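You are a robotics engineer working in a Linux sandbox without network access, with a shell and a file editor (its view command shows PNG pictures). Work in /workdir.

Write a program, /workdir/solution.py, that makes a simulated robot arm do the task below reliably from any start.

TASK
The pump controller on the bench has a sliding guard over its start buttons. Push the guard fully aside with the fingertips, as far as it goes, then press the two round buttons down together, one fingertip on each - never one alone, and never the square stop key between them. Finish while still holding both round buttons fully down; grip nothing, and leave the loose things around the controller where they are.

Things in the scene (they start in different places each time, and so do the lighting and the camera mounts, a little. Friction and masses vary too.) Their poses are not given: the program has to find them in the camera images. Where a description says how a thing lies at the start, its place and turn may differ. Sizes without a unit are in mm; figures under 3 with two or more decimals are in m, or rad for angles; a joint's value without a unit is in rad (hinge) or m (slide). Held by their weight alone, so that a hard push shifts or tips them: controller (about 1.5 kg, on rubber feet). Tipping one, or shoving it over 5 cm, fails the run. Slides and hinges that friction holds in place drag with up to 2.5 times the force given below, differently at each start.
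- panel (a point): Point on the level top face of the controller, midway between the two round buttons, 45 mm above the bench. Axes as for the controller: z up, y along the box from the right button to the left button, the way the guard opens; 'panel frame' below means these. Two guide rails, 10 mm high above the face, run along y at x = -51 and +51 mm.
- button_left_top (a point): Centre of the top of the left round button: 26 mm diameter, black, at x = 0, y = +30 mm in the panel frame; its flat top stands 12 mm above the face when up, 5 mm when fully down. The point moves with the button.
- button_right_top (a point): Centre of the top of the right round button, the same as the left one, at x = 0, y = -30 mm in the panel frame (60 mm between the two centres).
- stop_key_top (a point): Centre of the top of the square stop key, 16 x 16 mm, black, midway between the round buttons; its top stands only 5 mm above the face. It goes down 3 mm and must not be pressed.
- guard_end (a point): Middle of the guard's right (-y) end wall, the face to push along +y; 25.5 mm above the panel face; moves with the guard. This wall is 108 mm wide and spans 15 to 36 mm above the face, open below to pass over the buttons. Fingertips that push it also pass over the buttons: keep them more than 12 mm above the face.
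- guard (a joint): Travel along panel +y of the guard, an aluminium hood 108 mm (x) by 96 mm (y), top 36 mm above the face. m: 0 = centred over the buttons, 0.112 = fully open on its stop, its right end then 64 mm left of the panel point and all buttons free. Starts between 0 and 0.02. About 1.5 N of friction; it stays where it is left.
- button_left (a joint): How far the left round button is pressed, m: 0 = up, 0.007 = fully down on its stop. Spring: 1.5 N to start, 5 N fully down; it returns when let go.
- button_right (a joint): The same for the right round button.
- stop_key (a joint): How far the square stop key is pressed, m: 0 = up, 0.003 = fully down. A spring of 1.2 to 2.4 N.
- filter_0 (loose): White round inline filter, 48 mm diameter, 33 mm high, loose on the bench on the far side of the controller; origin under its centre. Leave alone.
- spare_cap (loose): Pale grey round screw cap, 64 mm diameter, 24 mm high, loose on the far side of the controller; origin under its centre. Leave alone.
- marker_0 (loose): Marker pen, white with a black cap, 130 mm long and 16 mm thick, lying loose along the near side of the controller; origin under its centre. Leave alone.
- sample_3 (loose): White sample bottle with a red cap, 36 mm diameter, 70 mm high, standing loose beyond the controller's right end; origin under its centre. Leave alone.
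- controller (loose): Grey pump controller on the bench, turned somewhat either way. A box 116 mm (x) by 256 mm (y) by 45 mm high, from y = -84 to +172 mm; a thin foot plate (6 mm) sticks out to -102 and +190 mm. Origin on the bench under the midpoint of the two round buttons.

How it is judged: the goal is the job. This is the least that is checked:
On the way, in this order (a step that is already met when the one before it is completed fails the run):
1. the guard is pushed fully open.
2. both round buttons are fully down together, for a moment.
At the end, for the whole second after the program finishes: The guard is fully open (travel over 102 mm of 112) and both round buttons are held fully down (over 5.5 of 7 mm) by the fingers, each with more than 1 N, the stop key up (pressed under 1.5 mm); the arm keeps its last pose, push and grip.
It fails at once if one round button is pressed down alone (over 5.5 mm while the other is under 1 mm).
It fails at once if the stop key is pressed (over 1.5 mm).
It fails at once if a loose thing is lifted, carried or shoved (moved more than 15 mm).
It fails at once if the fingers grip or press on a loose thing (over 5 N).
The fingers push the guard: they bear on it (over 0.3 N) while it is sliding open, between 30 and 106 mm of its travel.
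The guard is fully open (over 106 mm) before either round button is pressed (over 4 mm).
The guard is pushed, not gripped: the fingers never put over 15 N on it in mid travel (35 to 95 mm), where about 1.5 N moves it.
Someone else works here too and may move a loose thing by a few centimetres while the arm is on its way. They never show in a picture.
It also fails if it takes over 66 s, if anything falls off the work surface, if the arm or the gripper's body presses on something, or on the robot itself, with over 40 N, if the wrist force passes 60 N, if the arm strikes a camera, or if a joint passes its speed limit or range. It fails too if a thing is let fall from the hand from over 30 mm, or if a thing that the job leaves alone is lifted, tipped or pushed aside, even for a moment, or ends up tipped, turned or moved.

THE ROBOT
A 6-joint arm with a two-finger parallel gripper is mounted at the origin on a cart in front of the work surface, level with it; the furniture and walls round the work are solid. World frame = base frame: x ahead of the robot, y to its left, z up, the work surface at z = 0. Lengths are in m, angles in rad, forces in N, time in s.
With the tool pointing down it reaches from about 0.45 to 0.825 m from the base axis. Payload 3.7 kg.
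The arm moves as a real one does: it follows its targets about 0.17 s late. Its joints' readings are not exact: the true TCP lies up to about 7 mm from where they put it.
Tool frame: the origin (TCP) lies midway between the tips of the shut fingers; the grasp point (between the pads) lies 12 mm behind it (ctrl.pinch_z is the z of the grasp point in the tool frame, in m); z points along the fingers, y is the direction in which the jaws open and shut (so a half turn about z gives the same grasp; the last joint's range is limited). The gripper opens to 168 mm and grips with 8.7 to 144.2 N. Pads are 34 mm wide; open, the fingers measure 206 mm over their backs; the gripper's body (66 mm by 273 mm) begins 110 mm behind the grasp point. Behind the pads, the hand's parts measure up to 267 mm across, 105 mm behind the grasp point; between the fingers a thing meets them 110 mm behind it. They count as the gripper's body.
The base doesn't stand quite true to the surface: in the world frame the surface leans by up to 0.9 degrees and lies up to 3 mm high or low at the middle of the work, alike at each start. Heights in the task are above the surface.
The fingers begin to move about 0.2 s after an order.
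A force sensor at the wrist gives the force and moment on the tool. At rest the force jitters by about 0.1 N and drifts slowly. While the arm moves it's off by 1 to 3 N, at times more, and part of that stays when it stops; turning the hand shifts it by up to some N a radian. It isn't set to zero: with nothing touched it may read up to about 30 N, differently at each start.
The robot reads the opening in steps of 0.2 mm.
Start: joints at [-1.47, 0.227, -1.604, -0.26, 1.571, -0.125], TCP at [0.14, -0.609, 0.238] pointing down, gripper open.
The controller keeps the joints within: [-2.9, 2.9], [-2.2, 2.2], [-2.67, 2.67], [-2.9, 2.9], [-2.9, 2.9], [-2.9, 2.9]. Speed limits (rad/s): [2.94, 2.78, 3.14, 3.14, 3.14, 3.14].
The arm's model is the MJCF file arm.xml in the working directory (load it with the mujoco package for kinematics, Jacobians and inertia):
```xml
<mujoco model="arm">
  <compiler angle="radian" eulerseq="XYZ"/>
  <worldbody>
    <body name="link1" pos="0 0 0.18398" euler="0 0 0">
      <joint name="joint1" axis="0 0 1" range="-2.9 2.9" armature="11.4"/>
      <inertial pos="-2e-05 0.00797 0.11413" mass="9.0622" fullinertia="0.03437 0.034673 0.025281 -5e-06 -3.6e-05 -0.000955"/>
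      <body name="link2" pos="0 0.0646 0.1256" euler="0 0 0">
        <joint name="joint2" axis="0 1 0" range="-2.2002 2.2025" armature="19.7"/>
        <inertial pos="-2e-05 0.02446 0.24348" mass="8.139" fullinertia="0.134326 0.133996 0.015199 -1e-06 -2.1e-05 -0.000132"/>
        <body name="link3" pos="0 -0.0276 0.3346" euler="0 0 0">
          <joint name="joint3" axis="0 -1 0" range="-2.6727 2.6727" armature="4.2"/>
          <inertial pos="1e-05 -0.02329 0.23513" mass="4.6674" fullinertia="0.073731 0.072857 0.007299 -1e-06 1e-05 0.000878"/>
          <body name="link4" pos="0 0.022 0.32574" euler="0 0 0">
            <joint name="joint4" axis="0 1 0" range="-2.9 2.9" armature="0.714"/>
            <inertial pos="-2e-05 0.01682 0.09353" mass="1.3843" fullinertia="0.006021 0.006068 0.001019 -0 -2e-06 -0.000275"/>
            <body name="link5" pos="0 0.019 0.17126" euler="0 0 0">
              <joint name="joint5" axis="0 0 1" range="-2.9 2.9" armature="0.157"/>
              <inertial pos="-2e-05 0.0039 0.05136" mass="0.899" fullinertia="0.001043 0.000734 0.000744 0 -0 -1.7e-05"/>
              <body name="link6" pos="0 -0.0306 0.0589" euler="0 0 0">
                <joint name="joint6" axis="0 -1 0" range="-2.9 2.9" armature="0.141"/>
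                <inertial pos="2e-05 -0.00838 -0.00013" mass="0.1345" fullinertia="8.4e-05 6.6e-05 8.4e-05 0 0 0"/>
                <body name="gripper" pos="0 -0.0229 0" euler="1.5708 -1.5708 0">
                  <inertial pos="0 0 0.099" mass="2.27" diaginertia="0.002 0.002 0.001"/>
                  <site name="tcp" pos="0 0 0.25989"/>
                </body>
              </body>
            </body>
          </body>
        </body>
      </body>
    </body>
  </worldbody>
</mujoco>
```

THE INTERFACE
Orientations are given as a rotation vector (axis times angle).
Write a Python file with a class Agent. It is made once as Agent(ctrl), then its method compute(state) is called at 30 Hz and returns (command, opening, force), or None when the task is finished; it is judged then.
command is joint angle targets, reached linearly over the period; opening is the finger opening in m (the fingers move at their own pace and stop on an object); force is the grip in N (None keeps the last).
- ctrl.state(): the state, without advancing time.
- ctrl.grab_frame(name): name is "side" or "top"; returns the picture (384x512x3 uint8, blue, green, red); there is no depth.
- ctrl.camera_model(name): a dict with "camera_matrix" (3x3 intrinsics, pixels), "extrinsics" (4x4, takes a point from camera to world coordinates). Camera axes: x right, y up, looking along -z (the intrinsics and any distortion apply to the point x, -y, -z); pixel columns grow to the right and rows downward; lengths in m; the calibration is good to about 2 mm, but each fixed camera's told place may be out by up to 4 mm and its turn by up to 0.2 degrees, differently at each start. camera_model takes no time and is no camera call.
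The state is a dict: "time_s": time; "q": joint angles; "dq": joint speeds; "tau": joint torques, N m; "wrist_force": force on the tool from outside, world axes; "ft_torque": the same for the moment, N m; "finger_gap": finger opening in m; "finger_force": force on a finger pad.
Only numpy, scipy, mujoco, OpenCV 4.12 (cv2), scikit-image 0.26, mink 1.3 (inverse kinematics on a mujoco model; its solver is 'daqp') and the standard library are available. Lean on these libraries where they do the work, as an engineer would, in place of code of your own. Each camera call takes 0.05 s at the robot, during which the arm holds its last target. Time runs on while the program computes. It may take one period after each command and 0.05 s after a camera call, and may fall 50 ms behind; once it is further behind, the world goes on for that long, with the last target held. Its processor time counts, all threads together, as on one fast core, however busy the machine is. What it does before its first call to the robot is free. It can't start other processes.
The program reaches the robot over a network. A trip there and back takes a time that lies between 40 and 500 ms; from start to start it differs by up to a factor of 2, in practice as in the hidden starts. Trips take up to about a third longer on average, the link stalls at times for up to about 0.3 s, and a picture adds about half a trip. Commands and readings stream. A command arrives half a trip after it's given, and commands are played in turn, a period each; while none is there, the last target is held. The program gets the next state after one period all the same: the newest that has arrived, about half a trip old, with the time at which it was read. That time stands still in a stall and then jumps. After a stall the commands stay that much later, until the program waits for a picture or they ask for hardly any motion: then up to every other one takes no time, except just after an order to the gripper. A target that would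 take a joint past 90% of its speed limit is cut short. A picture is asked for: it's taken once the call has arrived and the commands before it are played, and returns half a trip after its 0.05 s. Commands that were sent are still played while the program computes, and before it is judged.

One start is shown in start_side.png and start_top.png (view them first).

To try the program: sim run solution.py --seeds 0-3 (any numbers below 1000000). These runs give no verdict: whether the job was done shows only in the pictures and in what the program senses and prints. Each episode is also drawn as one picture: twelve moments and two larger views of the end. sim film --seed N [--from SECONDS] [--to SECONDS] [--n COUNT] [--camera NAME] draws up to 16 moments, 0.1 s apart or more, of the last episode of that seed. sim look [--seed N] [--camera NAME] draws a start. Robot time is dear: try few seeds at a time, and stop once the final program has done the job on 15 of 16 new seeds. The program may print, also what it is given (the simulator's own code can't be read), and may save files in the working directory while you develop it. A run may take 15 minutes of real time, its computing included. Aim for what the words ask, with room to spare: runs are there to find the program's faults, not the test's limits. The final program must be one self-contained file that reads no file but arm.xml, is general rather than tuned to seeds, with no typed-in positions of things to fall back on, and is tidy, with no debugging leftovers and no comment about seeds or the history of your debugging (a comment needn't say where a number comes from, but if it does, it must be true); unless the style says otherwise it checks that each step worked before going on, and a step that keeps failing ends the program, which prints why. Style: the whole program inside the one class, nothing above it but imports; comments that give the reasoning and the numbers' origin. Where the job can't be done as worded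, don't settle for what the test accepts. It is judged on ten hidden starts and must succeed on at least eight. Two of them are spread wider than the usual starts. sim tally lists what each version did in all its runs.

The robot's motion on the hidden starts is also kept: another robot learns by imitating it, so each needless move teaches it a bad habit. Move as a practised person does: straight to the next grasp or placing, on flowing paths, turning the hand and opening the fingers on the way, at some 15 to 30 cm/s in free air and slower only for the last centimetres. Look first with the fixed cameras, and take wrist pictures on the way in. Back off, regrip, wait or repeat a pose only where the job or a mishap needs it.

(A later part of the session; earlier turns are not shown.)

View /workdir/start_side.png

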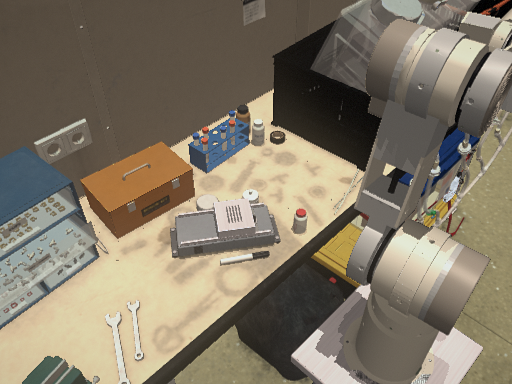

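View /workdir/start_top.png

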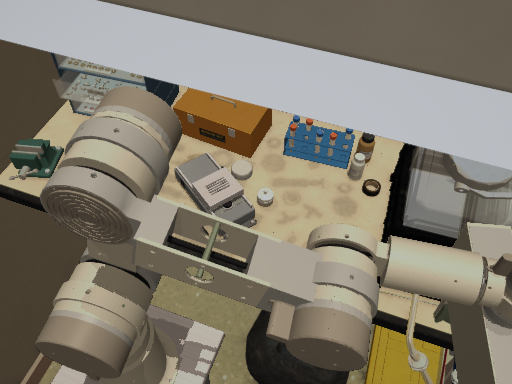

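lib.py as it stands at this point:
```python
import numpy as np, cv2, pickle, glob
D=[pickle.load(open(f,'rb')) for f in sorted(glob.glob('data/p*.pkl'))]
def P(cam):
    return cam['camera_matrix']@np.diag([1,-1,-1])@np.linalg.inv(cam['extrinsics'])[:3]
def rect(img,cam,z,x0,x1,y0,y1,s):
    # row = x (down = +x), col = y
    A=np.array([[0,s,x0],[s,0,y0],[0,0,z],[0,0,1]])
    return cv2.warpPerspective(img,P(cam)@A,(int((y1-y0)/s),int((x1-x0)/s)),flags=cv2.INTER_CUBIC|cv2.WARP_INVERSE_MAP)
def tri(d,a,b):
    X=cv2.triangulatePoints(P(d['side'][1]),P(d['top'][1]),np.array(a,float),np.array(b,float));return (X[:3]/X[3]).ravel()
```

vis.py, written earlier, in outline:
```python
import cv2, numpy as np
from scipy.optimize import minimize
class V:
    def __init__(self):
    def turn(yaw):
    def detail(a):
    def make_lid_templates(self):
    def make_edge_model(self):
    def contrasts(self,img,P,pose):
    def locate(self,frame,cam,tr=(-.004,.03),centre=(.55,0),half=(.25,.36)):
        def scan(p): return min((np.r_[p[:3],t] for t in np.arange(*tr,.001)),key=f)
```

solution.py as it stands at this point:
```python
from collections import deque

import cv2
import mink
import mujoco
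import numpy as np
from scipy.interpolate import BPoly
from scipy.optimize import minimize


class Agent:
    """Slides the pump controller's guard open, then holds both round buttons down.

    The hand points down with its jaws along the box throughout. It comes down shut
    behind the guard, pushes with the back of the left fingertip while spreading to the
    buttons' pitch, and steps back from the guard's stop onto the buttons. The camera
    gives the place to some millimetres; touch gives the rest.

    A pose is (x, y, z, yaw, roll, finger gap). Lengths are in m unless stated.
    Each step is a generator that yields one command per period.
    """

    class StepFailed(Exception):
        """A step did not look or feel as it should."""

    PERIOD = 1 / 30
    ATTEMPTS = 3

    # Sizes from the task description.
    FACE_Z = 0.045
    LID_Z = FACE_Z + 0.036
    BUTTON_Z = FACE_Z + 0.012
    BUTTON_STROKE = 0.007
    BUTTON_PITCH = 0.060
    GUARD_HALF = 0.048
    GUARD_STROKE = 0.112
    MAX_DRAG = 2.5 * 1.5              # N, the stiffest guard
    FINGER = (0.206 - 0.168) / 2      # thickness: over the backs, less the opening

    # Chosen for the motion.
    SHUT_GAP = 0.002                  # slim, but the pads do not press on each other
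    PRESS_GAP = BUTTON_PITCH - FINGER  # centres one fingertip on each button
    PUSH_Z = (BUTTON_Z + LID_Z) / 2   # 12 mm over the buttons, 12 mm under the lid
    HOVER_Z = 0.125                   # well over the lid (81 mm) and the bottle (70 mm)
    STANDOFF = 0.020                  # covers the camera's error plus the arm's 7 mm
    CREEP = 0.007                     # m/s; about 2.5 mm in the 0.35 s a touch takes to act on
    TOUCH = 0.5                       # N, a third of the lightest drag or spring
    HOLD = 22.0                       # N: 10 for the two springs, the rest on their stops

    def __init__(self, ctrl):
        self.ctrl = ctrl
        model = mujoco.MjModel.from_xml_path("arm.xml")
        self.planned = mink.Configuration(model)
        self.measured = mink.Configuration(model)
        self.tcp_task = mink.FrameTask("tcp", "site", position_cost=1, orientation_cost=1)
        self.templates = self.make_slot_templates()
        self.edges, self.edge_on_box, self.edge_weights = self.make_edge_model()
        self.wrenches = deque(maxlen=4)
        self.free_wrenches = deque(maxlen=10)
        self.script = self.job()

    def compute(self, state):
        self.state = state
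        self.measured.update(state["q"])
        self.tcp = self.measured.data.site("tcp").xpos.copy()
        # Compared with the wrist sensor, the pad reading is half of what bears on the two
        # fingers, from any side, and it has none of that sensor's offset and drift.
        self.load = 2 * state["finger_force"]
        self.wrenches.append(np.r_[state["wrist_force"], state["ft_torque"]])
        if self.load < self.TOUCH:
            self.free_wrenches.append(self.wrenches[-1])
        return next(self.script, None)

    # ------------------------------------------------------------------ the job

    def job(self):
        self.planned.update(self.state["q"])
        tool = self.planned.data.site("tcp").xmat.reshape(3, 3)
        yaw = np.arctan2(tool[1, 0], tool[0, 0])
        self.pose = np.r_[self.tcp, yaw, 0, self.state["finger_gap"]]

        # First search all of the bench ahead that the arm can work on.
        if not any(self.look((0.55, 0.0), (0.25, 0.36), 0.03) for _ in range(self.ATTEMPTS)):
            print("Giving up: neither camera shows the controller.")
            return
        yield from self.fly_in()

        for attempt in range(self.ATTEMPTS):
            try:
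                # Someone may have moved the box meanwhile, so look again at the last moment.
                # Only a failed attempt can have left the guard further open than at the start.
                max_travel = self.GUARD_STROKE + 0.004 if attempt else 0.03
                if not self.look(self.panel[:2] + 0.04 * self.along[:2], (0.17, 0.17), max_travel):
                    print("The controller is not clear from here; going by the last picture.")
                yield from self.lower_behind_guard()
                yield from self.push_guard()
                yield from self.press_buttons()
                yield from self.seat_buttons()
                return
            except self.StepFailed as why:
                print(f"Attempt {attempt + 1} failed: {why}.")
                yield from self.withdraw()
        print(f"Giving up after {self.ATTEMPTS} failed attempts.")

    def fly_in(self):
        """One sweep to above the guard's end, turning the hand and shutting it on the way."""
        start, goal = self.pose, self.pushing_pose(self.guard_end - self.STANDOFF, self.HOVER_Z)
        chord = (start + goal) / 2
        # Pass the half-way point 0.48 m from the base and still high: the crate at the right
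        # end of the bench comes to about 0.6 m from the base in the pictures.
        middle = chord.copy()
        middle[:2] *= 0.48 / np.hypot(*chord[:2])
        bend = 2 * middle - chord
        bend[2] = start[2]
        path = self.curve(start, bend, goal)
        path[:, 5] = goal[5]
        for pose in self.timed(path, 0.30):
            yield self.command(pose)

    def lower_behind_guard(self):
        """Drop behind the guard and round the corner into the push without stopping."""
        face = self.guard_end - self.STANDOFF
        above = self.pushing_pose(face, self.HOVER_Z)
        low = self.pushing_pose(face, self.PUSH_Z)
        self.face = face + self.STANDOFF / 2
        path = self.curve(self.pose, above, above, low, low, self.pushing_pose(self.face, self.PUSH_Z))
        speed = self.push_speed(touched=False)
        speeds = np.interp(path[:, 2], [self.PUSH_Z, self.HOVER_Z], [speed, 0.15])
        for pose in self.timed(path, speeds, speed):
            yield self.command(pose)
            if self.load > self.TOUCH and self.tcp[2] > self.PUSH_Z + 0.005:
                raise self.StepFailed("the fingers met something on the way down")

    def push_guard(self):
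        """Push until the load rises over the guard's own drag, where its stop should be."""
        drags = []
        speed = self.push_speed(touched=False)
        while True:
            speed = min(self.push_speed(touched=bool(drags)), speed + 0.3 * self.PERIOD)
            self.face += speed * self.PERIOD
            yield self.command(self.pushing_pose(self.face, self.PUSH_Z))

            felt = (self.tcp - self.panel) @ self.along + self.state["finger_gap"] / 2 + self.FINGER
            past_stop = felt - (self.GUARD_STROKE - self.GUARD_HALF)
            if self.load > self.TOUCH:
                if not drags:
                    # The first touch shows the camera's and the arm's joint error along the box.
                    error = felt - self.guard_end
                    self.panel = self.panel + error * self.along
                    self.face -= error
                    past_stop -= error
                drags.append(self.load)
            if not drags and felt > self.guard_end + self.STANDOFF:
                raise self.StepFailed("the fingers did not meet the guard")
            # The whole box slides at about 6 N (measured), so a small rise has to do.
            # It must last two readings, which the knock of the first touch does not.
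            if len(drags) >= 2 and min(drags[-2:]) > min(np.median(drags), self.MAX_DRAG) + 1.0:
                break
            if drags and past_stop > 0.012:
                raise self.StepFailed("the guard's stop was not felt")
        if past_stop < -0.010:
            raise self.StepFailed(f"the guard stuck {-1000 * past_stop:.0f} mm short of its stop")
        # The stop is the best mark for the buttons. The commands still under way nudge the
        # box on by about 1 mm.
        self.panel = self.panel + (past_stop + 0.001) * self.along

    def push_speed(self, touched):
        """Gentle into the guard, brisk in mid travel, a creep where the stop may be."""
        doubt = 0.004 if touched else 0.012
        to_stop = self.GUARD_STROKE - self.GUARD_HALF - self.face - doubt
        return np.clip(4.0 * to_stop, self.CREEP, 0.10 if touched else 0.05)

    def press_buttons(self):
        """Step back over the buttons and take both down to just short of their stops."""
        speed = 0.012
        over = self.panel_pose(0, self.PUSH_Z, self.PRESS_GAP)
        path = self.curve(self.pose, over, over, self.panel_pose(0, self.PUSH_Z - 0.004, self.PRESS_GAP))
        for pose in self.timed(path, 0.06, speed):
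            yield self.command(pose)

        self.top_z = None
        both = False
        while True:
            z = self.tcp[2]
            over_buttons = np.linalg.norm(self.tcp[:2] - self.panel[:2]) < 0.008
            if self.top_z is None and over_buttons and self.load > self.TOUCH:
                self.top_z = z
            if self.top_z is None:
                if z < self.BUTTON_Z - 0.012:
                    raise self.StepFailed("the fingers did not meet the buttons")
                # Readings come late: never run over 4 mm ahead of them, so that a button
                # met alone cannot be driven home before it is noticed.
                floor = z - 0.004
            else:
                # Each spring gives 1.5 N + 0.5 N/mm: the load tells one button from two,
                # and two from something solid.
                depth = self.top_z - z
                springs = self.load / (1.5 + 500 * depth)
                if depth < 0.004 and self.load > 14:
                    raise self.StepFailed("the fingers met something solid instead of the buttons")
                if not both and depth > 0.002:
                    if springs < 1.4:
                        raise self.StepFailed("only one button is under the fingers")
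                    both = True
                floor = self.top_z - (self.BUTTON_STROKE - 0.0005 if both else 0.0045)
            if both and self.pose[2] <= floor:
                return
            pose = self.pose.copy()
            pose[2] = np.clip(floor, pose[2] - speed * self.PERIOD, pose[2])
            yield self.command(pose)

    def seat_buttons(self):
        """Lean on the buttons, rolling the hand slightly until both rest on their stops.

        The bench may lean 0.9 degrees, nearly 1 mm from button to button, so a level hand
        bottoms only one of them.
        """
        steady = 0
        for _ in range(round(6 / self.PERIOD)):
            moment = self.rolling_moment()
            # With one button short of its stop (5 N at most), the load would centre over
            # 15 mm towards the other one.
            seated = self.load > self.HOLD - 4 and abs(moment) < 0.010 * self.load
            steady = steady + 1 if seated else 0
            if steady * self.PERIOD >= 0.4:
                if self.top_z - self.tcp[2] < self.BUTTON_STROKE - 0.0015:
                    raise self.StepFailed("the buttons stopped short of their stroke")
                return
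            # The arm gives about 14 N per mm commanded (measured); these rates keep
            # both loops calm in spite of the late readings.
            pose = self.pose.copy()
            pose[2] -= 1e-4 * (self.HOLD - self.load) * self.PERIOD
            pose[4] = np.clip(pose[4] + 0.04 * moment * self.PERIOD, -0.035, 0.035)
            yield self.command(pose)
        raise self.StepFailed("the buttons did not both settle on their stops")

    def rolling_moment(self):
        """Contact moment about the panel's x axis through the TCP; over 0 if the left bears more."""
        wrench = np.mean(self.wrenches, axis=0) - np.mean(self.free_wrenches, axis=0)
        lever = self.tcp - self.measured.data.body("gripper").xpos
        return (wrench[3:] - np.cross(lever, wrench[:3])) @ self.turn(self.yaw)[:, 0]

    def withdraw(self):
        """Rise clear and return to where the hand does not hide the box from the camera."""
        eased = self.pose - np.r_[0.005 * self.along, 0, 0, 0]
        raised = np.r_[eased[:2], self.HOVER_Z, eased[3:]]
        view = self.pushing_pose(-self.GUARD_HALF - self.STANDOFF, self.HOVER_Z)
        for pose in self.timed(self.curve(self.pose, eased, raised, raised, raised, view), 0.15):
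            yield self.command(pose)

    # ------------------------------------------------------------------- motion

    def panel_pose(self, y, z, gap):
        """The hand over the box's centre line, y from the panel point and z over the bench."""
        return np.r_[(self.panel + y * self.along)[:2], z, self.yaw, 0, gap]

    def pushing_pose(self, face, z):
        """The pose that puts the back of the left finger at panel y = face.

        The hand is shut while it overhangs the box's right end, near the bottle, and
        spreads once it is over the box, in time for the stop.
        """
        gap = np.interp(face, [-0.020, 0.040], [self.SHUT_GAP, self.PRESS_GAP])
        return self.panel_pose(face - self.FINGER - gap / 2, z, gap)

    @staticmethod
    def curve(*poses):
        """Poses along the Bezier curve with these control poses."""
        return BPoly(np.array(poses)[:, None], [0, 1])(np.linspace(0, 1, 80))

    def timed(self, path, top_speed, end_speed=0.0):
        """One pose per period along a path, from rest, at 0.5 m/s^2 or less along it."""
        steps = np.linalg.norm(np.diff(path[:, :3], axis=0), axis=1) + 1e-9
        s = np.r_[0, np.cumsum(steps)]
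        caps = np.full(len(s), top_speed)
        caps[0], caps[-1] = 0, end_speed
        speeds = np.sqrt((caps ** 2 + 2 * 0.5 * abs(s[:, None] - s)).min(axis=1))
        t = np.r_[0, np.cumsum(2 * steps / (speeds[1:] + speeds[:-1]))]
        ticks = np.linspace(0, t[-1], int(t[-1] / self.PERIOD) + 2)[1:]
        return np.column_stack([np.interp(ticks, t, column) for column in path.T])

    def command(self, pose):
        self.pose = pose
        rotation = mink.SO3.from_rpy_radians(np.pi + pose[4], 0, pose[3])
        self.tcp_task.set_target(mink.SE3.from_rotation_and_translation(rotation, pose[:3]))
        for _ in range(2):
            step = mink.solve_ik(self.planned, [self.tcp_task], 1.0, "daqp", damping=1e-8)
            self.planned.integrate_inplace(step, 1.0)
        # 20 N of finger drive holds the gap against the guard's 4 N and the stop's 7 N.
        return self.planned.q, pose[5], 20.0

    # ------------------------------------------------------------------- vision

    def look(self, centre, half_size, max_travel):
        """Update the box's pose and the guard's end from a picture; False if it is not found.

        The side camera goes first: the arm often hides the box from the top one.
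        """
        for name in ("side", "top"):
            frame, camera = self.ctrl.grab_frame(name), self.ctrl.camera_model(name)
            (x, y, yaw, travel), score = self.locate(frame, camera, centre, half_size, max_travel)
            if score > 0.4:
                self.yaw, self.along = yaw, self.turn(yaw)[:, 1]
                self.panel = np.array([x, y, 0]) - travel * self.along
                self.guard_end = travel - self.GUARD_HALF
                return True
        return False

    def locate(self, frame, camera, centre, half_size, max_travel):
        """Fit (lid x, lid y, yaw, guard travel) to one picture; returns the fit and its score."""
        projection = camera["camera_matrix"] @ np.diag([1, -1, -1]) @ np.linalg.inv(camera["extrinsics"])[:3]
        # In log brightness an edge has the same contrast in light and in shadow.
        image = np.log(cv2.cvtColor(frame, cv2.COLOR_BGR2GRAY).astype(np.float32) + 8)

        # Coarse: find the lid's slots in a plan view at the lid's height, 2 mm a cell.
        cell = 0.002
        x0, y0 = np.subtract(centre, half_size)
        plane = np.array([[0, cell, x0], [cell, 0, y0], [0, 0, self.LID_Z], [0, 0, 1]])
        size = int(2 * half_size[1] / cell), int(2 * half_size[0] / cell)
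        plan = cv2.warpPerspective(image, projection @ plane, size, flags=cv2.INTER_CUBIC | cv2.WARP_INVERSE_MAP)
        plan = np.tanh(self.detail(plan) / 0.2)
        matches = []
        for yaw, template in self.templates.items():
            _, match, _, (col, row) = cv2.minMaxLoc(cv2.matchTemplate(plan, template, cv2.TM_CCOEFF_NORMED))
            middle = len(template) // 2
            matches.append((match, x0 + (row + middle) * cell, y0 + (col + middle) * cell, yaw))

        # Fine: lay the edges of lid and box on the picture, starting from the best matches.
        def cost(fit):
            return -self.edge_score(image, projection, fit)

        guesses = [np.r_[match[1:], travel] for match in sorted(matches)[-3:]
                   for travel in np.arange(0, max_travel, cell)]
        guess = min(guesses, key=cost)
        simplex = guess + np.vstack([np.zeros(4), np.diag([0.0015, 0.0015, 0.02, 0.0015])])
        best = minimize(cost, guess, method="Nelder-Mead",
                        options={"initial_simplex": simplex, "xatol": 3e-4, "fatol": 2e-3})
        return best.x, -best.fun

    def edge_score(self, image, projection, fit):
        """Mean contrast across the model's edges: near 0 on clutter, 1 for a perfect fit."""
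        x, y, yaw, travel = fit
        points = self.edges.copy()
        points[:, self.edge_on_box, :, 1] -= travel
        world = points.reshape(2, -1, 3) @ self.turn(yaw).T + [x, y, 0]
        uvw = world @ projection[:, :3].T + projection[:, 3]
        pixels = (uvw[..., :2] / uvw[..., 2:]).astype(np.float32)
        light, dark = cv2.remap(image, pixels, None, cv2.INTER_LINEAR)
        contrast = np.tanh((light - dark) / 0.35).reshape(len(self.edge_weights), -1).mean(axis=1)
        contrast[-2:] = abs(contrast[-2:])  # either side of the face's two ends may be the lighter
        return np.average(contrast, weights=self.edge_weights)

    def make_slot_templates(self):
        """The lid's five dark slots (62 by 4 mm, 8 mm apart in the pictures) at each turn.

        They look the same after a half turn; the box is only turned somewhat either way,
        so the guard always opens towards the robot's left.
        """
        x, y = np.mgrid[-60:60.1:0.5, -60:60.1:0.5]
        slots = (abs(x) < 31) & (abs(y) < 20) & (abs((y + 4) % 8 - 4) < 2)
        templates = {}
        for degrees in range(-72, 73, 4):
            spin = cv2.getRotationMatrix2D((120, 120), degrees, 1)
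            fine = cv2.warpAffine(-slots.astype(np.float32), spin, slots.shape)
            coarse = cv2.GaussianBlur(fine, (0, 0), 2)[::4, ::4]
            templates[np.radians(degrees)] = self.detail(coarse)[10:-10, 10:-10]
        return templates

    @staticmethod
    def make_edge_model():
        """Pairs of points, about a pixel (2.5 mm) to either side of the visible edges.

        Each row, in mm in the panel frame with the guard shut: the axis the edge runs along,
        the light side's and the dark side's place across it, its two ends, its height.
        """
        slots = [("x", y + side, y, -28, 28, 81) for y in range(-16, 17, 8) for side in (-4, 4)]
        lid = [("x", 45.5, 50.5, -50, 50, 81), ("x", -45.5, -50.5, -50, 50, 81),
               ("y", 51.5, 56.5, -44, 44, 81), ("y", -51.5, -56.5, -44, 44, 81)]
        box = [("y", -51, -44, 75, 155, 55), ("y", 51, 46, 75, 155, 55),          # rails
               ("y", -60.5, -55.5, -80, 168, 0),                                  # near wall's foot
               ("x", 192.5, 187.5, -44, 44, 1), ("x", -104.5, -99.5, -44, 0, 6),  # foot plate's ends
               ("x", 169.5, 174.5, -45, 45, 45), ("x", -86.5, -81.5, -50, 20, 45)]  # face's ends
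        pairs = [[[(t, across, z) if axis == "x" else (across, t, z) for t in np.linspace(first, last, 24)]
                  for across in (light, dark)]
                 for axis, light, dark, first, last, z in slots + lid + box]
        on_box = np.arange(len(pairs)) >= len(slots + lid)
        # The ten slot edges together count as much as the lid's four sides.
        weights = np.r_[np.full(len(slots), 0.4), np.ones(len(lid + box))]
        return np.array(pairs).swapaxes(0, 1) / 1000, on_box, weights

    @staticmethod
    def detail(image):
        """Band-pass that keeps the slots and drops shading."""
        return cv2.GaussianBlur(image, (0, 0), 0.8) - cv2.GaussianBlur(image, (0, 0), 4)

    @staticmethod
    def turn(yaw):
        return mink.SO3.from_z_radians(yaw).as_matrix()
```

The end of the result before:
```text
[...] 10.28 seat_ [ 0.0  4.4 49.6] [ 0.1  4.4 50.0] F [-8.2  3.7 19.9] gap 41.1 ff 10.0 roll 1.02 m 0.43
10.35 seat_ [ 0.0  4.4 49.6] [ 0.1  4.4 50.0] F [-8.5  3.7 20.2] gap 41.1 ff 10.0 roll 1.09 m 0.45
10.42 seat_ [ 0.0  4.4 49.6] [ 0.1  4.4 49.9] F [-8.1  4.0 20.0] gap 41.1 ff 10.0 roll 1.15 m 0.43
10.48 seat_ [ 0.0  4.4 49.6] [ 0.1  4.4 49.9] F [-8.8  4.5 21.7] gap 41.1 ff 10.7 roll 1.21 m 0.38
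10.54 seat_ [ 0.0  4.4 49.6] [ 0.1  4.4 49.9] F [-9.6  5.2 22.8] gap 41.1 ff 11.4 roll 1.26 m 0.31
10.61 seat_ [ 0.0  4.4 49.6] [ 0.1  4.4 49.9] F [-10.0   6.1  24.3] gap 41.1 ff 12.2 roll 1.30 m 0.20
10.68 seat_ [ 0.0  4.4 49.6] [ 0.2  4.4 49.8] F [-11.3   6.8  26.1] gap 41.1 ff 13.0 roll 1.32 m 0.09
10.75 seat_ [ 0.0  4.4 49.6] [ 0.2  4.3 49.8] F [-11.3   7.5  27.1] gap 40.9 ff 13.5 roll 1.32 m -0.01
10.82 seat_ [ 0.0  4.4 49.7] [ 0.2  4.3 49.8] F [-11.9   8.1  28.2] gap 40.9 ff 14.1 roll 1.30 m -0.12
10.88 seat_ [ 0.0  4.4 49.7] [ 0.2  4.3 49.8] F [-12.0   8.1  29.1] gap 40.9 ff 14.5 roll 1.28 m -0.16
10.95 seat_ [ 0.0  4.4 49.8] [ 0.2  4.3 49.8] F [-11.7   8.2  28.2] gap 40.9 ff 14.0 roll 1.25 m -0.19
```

```bash
cd /workdir; mkdir -p looks; time (for s in $(seq 100 179); do f=$(sim look --seed $s | awk '{print $2}'); mv $f looks/$s.png; done); cat > mk.py <<'E'
from lib import *
from scipy.optimize import least_squares
from scipy.spatial.transform import Rotation as Ro
ref,cam=D[1]['side'];K=cam['camera_matrix'];S=cv2.SIFT_create(contrastThreshold=.015)
k0,d0=S.detectAndCompute(ref,None);out=[]
m=np.zeros((384,512),'u1');m[100:,:370]=1
k0,d0=S.detectAndCompute(ref,m);F=np.diag([1,-1,-1])
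for f in sorted(glob.glob('looks/*.png')):
    im=cv2.imread(f);k,d=S.detectAndCompute(im,None)
    M=[a for a,b in cv2.BFMatcher().knnMatch(d0,d,k=2) if a.distance<.75*b.distance]
    a=np.array([k0[x.queryIdx].pt for x in M]);b=np.array([k[x.trainIdx].pt for x in M])
    H,i=cv2.findHomography(a,b,cv2.RANSAC,2);i=i.ravel()>0
    u=lambda p:(lambda r:r/np.linalg.norm(r,axis=1)[:,None])(np.c_[p,np.ones(len(p))]@np.linalg.inv(K).T@F)
    R=Ro.align_vectors(u(a[i]),u(b[i]))[0].as_matrix();E=cam['extrinsics'].copy();E[:3,:3]=E[:3,:3]@R
    out.append((im,dict(camera_matrix=K,extrinsics=E)))
pickle.dump(out,open('data/looks.pkl','wb'))
E
python mk.py; cat > t3.py <<'E'
from lib import *
from solution import Agent
from vis import draw
import sys
np.set_printoptions(precision=1,suppress=True,linewidth=200)
A=Agent(None);L=pickle.load(open('data/looks.pkl','rb'))+[d['side'] for d in D]
for f in sorted(glob.glob('data/r*.pkl')): L+=[p[1:] for p in pickle.load(open(f,'rb'))[1][:-2]]
R=[]
for i,(fr,cam) in enumerate(L):
    p,s=A.locate(fr,cam,(.55,0),(.25,.36),.116)
    Pm=P(cam);im=np.log(cv2.cvtColor(fr,cv2.COLOR_BGR2GRAY).astype('f4')+8)
    ts=np.arange(-.02,.116,.001);sc=np.array([A.edge_score(im,Pm,np.r_[p[:3],t]) for t in ts])
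    mg=s-sc[abs(ts-p[3])>.007].max()
    R.append(np.r_[p*[1e3,1e3,57.3,1e3],s*100,mg*100,i,p])
R=np.array(R);print(R[:,:6].min(0),R[:,:6].max(0));o=np.argsort(R[:,5]);print(R[o[:12],:7]);print(np.sort(R[:,3]));print(np.sort(R[:,4])[:10])
ims=[draw(A,*L[i],R[i,7:]) for i in list(o[:8])+list(np.argsort(R[:,4])[:4])]
cv2.imwrite('m1.png',np.vstack([np.hstack(ims[i:i+4]) for i in range(0,12,4)]))
E
python t3.py
```

View /workdir/m1.png

```text
[ 420.7 -215.3  -39.    -1.9   42.5   -0.4] [534.  118.8  41.2  29.3  84.4  19.9]
[[ 500.1  -34.4   20.8   29.3   65.9   -0.4   80. ]
 [ 500.1  -34.4   20.8   29.3   65.9   -0.4   90. ]
 [ 471.6   27.3   39.5   15.3   61.3    1.1   11. ]
 [ 532.3 -128.8    4.9   17.7   61.8    2.7   77. ]
 [ 501.4  -34.1   20.9   13.6   54.8    3.6   91. ]
 [ 459.9  -14.2   24.4    8.1   61.1    3.8   48. ]
 [ 482.2   -5.3   14.6   13.    72.8    4.7   16. ]
 [ 526.6   11.4   20.3   19.1   61.6    4.8   53. ]
 [ 435.2 -152.7    6.9   11.5   56.     5.3   29. ]
 [ 534.   -10.    16.1    6.5   65.5    5.5   34. ]
 [ 463.8   37.6   28.3    6.8   74.2    5.5    1. ]
 [ 422.2   79.6    1.4   13.2   68.1    6.1   10. ]]
[-1.9 -1.7 -1.2 -0.9 -0.6 -0.6 -0.1 -0.  -0.   0.   0.3  0.3  0.5  0.5  1.   1.7  1.9  1.9  2.1  2.2  2.8  2.8  3.9  3.9  4.   4.2  5.2  6.1  6.1  6.1  6.1  6.2  6.5  6.6  6.8  7.2  7.3  7.4  7.5
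  7.5  8.1  8.2  8.5  8.7  9.   9.4  9.4  9.9 10.1 10.2 10.6 10.7 10.9 11.5 12.  12.1 12.3 12.8 13.  13.  13.2 13.6 13.7 13.8 14.1 14.5 14.8 15.3 15.6 15.7 15.8 16.2 16.2 16.4 16.6 16.8 16.9 17.
 17.  17.1 17.7 17.7 17.7 17.9 18.2 18.4 18.5 19.1 19.5 20.5 21.6 23.  29.3 29.3]
[42.5 54.8 56.  56.9 57.1 61.1 61.3 61.3 61.6 61.8]

real	5m21.409s
user	0m3.445s
sys	0m0.874s
```

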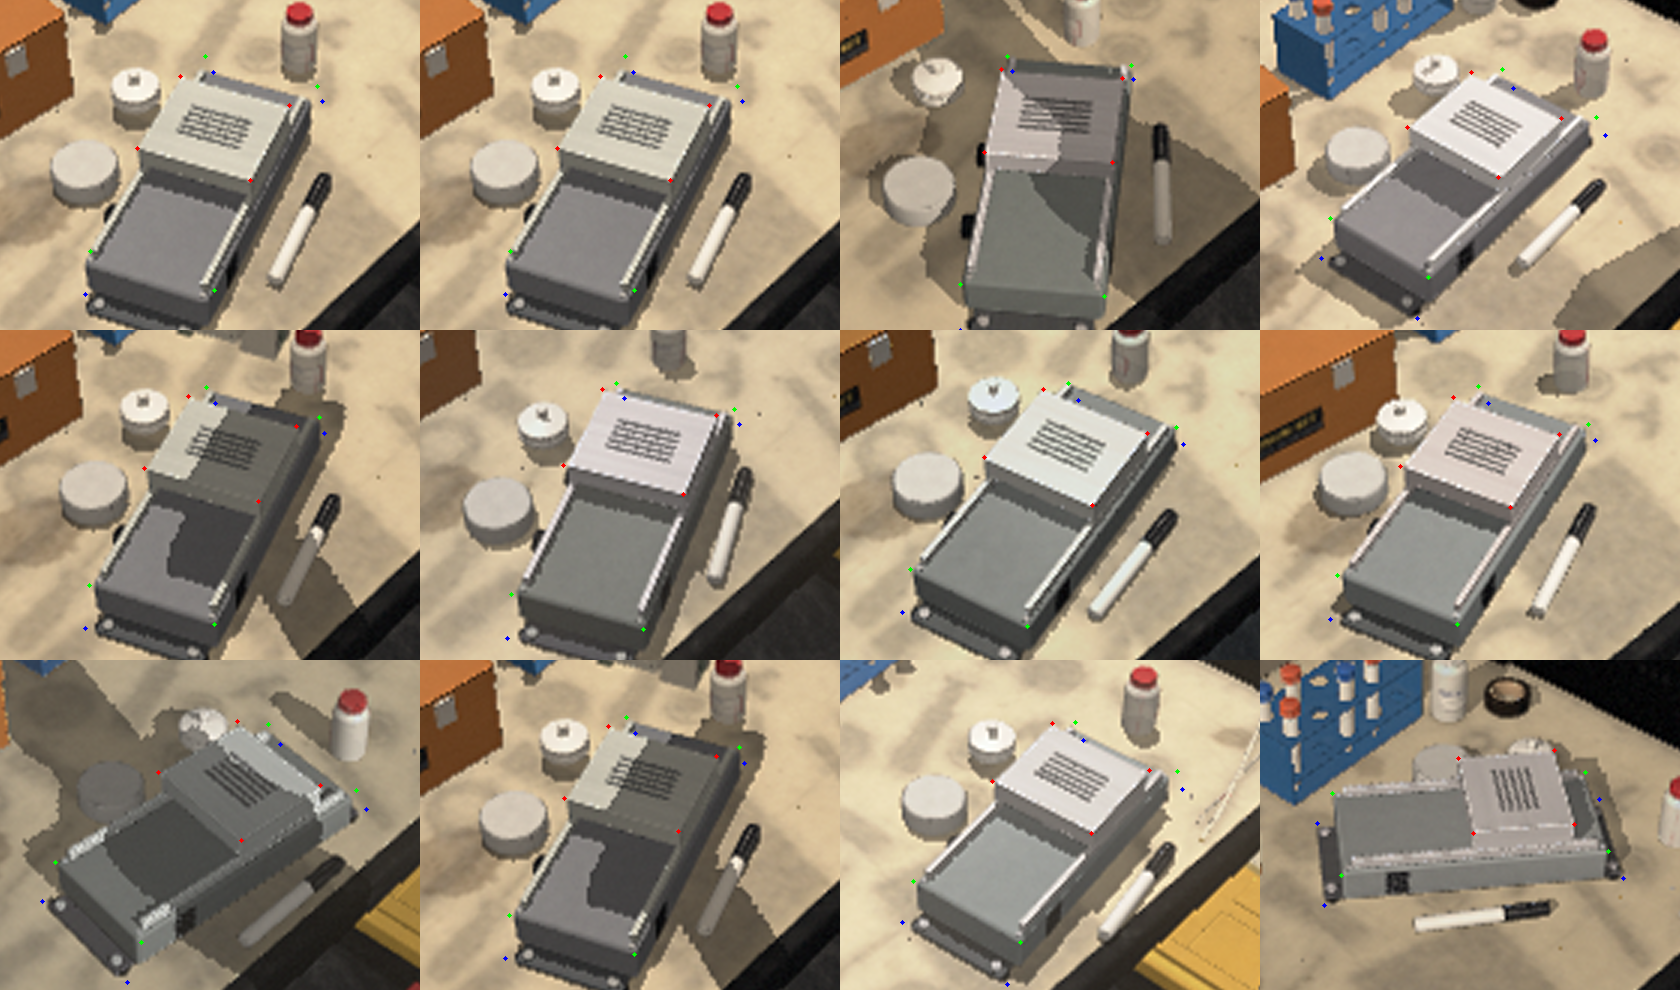

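```bash
cd /workdir; python - <<'E'
s=open('solution.py').read()
a=s.index('        box = [("y", -51');b=s.index('        pairs = [[[')
s=s[:a]+'''        box = [("y", -51, -44, 75, 155, 55), ("y", 51, 46, 75, 155, 55),    # rails
               ("y", -60.5, -55.5, -80, 168, 0),                            # near wall's foot
               ("y", -40, -31, 180, 184, 8), ("y", 40, 31, 180, 184, 8),    # foot plate's screws
               ("x", 192.5, 187.5, -44, 44, 1),                             # foot plate's left end
               ("x", 169.5, 174.5, -45, 45, 45), ("x", -86.5, -81.5, -50, 20, 45)]  # face's ends
'''+s[b:]
s=s.replace('(light - dark) / 0.35','(light - dark) / 0.25')
open('solution.py','w').write(s)
E
cat >> t3.py <<'E'
fs=[]
for i,(fr,cam) in enumerate(L):
    f=fr.copy();p=R[i,7:];q=np.array([[x,y,.081] for x,y in[(-.06,-.055),(.06,-.055),(.06,.055),(-.06,.055)]])@A.turn(p[2]).T+[p[0],p[1],0];u=np.c_[q,np.ones(4)]@P(cam).T
    cv2.fillConvexPoly(f,(u[:,:2]/u[:,2:]).astype('i4'),(110,110,110))
    pp,s=A.locate(f,cam,(.55,0),(.25,.36),.116);fs.append(s)
print('false',np.sort(fs)[-10:]*100)
E
python t3.py; python - <<'E'
from lib import *
from solution import Agent
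A=Agent(None);o=[]
for d in D:
    fr,cam=d['side'];p,s=A.locate(fr,cam,(.55,0),(.25,.36),.03);print(p.round(4),s)
E
```

View /workdir/m1.png

```text
[ 420.6 -215.   -39.6   -2.4   55.2  -25.6] [534.2 118.8  41.2  97.8  92.   25.8]
[[ 459.4   -2.8   22.    62.5   57.6  -25.6   20. ]
 [ 483.2   -5.1   15.    29.8   66.9  -21.7   16. ]
 [ 429.6   -3.     7.1   19.5   58.3  -19.7   62. ]
 [ 465.2  -48.6  -11.4   97.8   55.2   -0.2   44. ]
 [ 436.8  -46.9   11.5    5.    84.4    8.9   46. ]
 [ 533.2 -128.8    5.2   17.8   77.1   12.1   77. ]
 [ 527.5   12.    -9.1    4.6   86.3   15.5    8. ]
 [ 507.1  -58.6   10.5    0.9   79.    15.7   63. ]
 [ 431.3  -78.3   -6.1    8.6   59.3   16.    51. ]
 [ 527.    11.5   20.4   20.8   77.    16.1   53. ]
 [ 484.5   -9.3   14.4   16.5   78.9   16.3   42. ]
 [ 467.2  -46.5  -36.2    0.    85.8   16.5   57. ]]
[-2.4 -1.3 -1.1 -0.8 -0.5 -0.3 -0.3 -0.3 -0.2 -0.1  0.   0.   0.2  0.3  0.9  0.9  1.8  2.   2.5  2.8  3.1  4.5  4.6  5.   5.8  6.   6.   6.   6.1  6.2  6.3  6.8  6.9  7.4  7.5  7.5  8.   8.1  8.4
  8.6  9.   9.3  9.7  9.7  9.7  9.7 10.  10.1 10.1 10.3 11.3 11.5 11.7 12.3 12.3 12.4 13.2 13.4 13.5 13.5 13.7 13.7 13.8 13.9 14.1 14.7 14.8 15.3 15.7 15.7 15.9 16.1 16.1 16.5 16.7 16.8 16.8 17.1
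 17.6 17.6 17.8 17.8 18.2 18.5 18.7 19.5 19.8 20.1 20.8 21.7 23.9 29.8 62.5 97.8]
[55.2 57.6 58.3 59.3 66.7 66.9 71.5 72.3 73.8 76.9]
false [21.2 21.2 21.4 21.5 21.9 21.9 22.8 22.8 24.9 34.2]
[ 0.4999 -0.0346  0.3562  0.0135] 0.8436862986534834
[ 4.724e-01 -7.020e-02 -1.969e-01 -3.000e-04] 0.8939123049378395
[ 0.4869 -0.0033 -0.171  -0.0011] 0.8878828523680568
[ 0.5036  0.0081 -0.6304  0.006 ] 0.8307479120790958
[ 0.4671  0.0519 -0.2602  0.009 ] 0.8974121160805226
[ 0.4509  0.0876 -0.1463  0.0097] 0.920121205970645
[ 0.5076 -0.0139 -0.2433  0.0117] 0.8807381063699723
[ 0.4913  0.0881 -0.5836  0.0031] 0.8625494780018925
```

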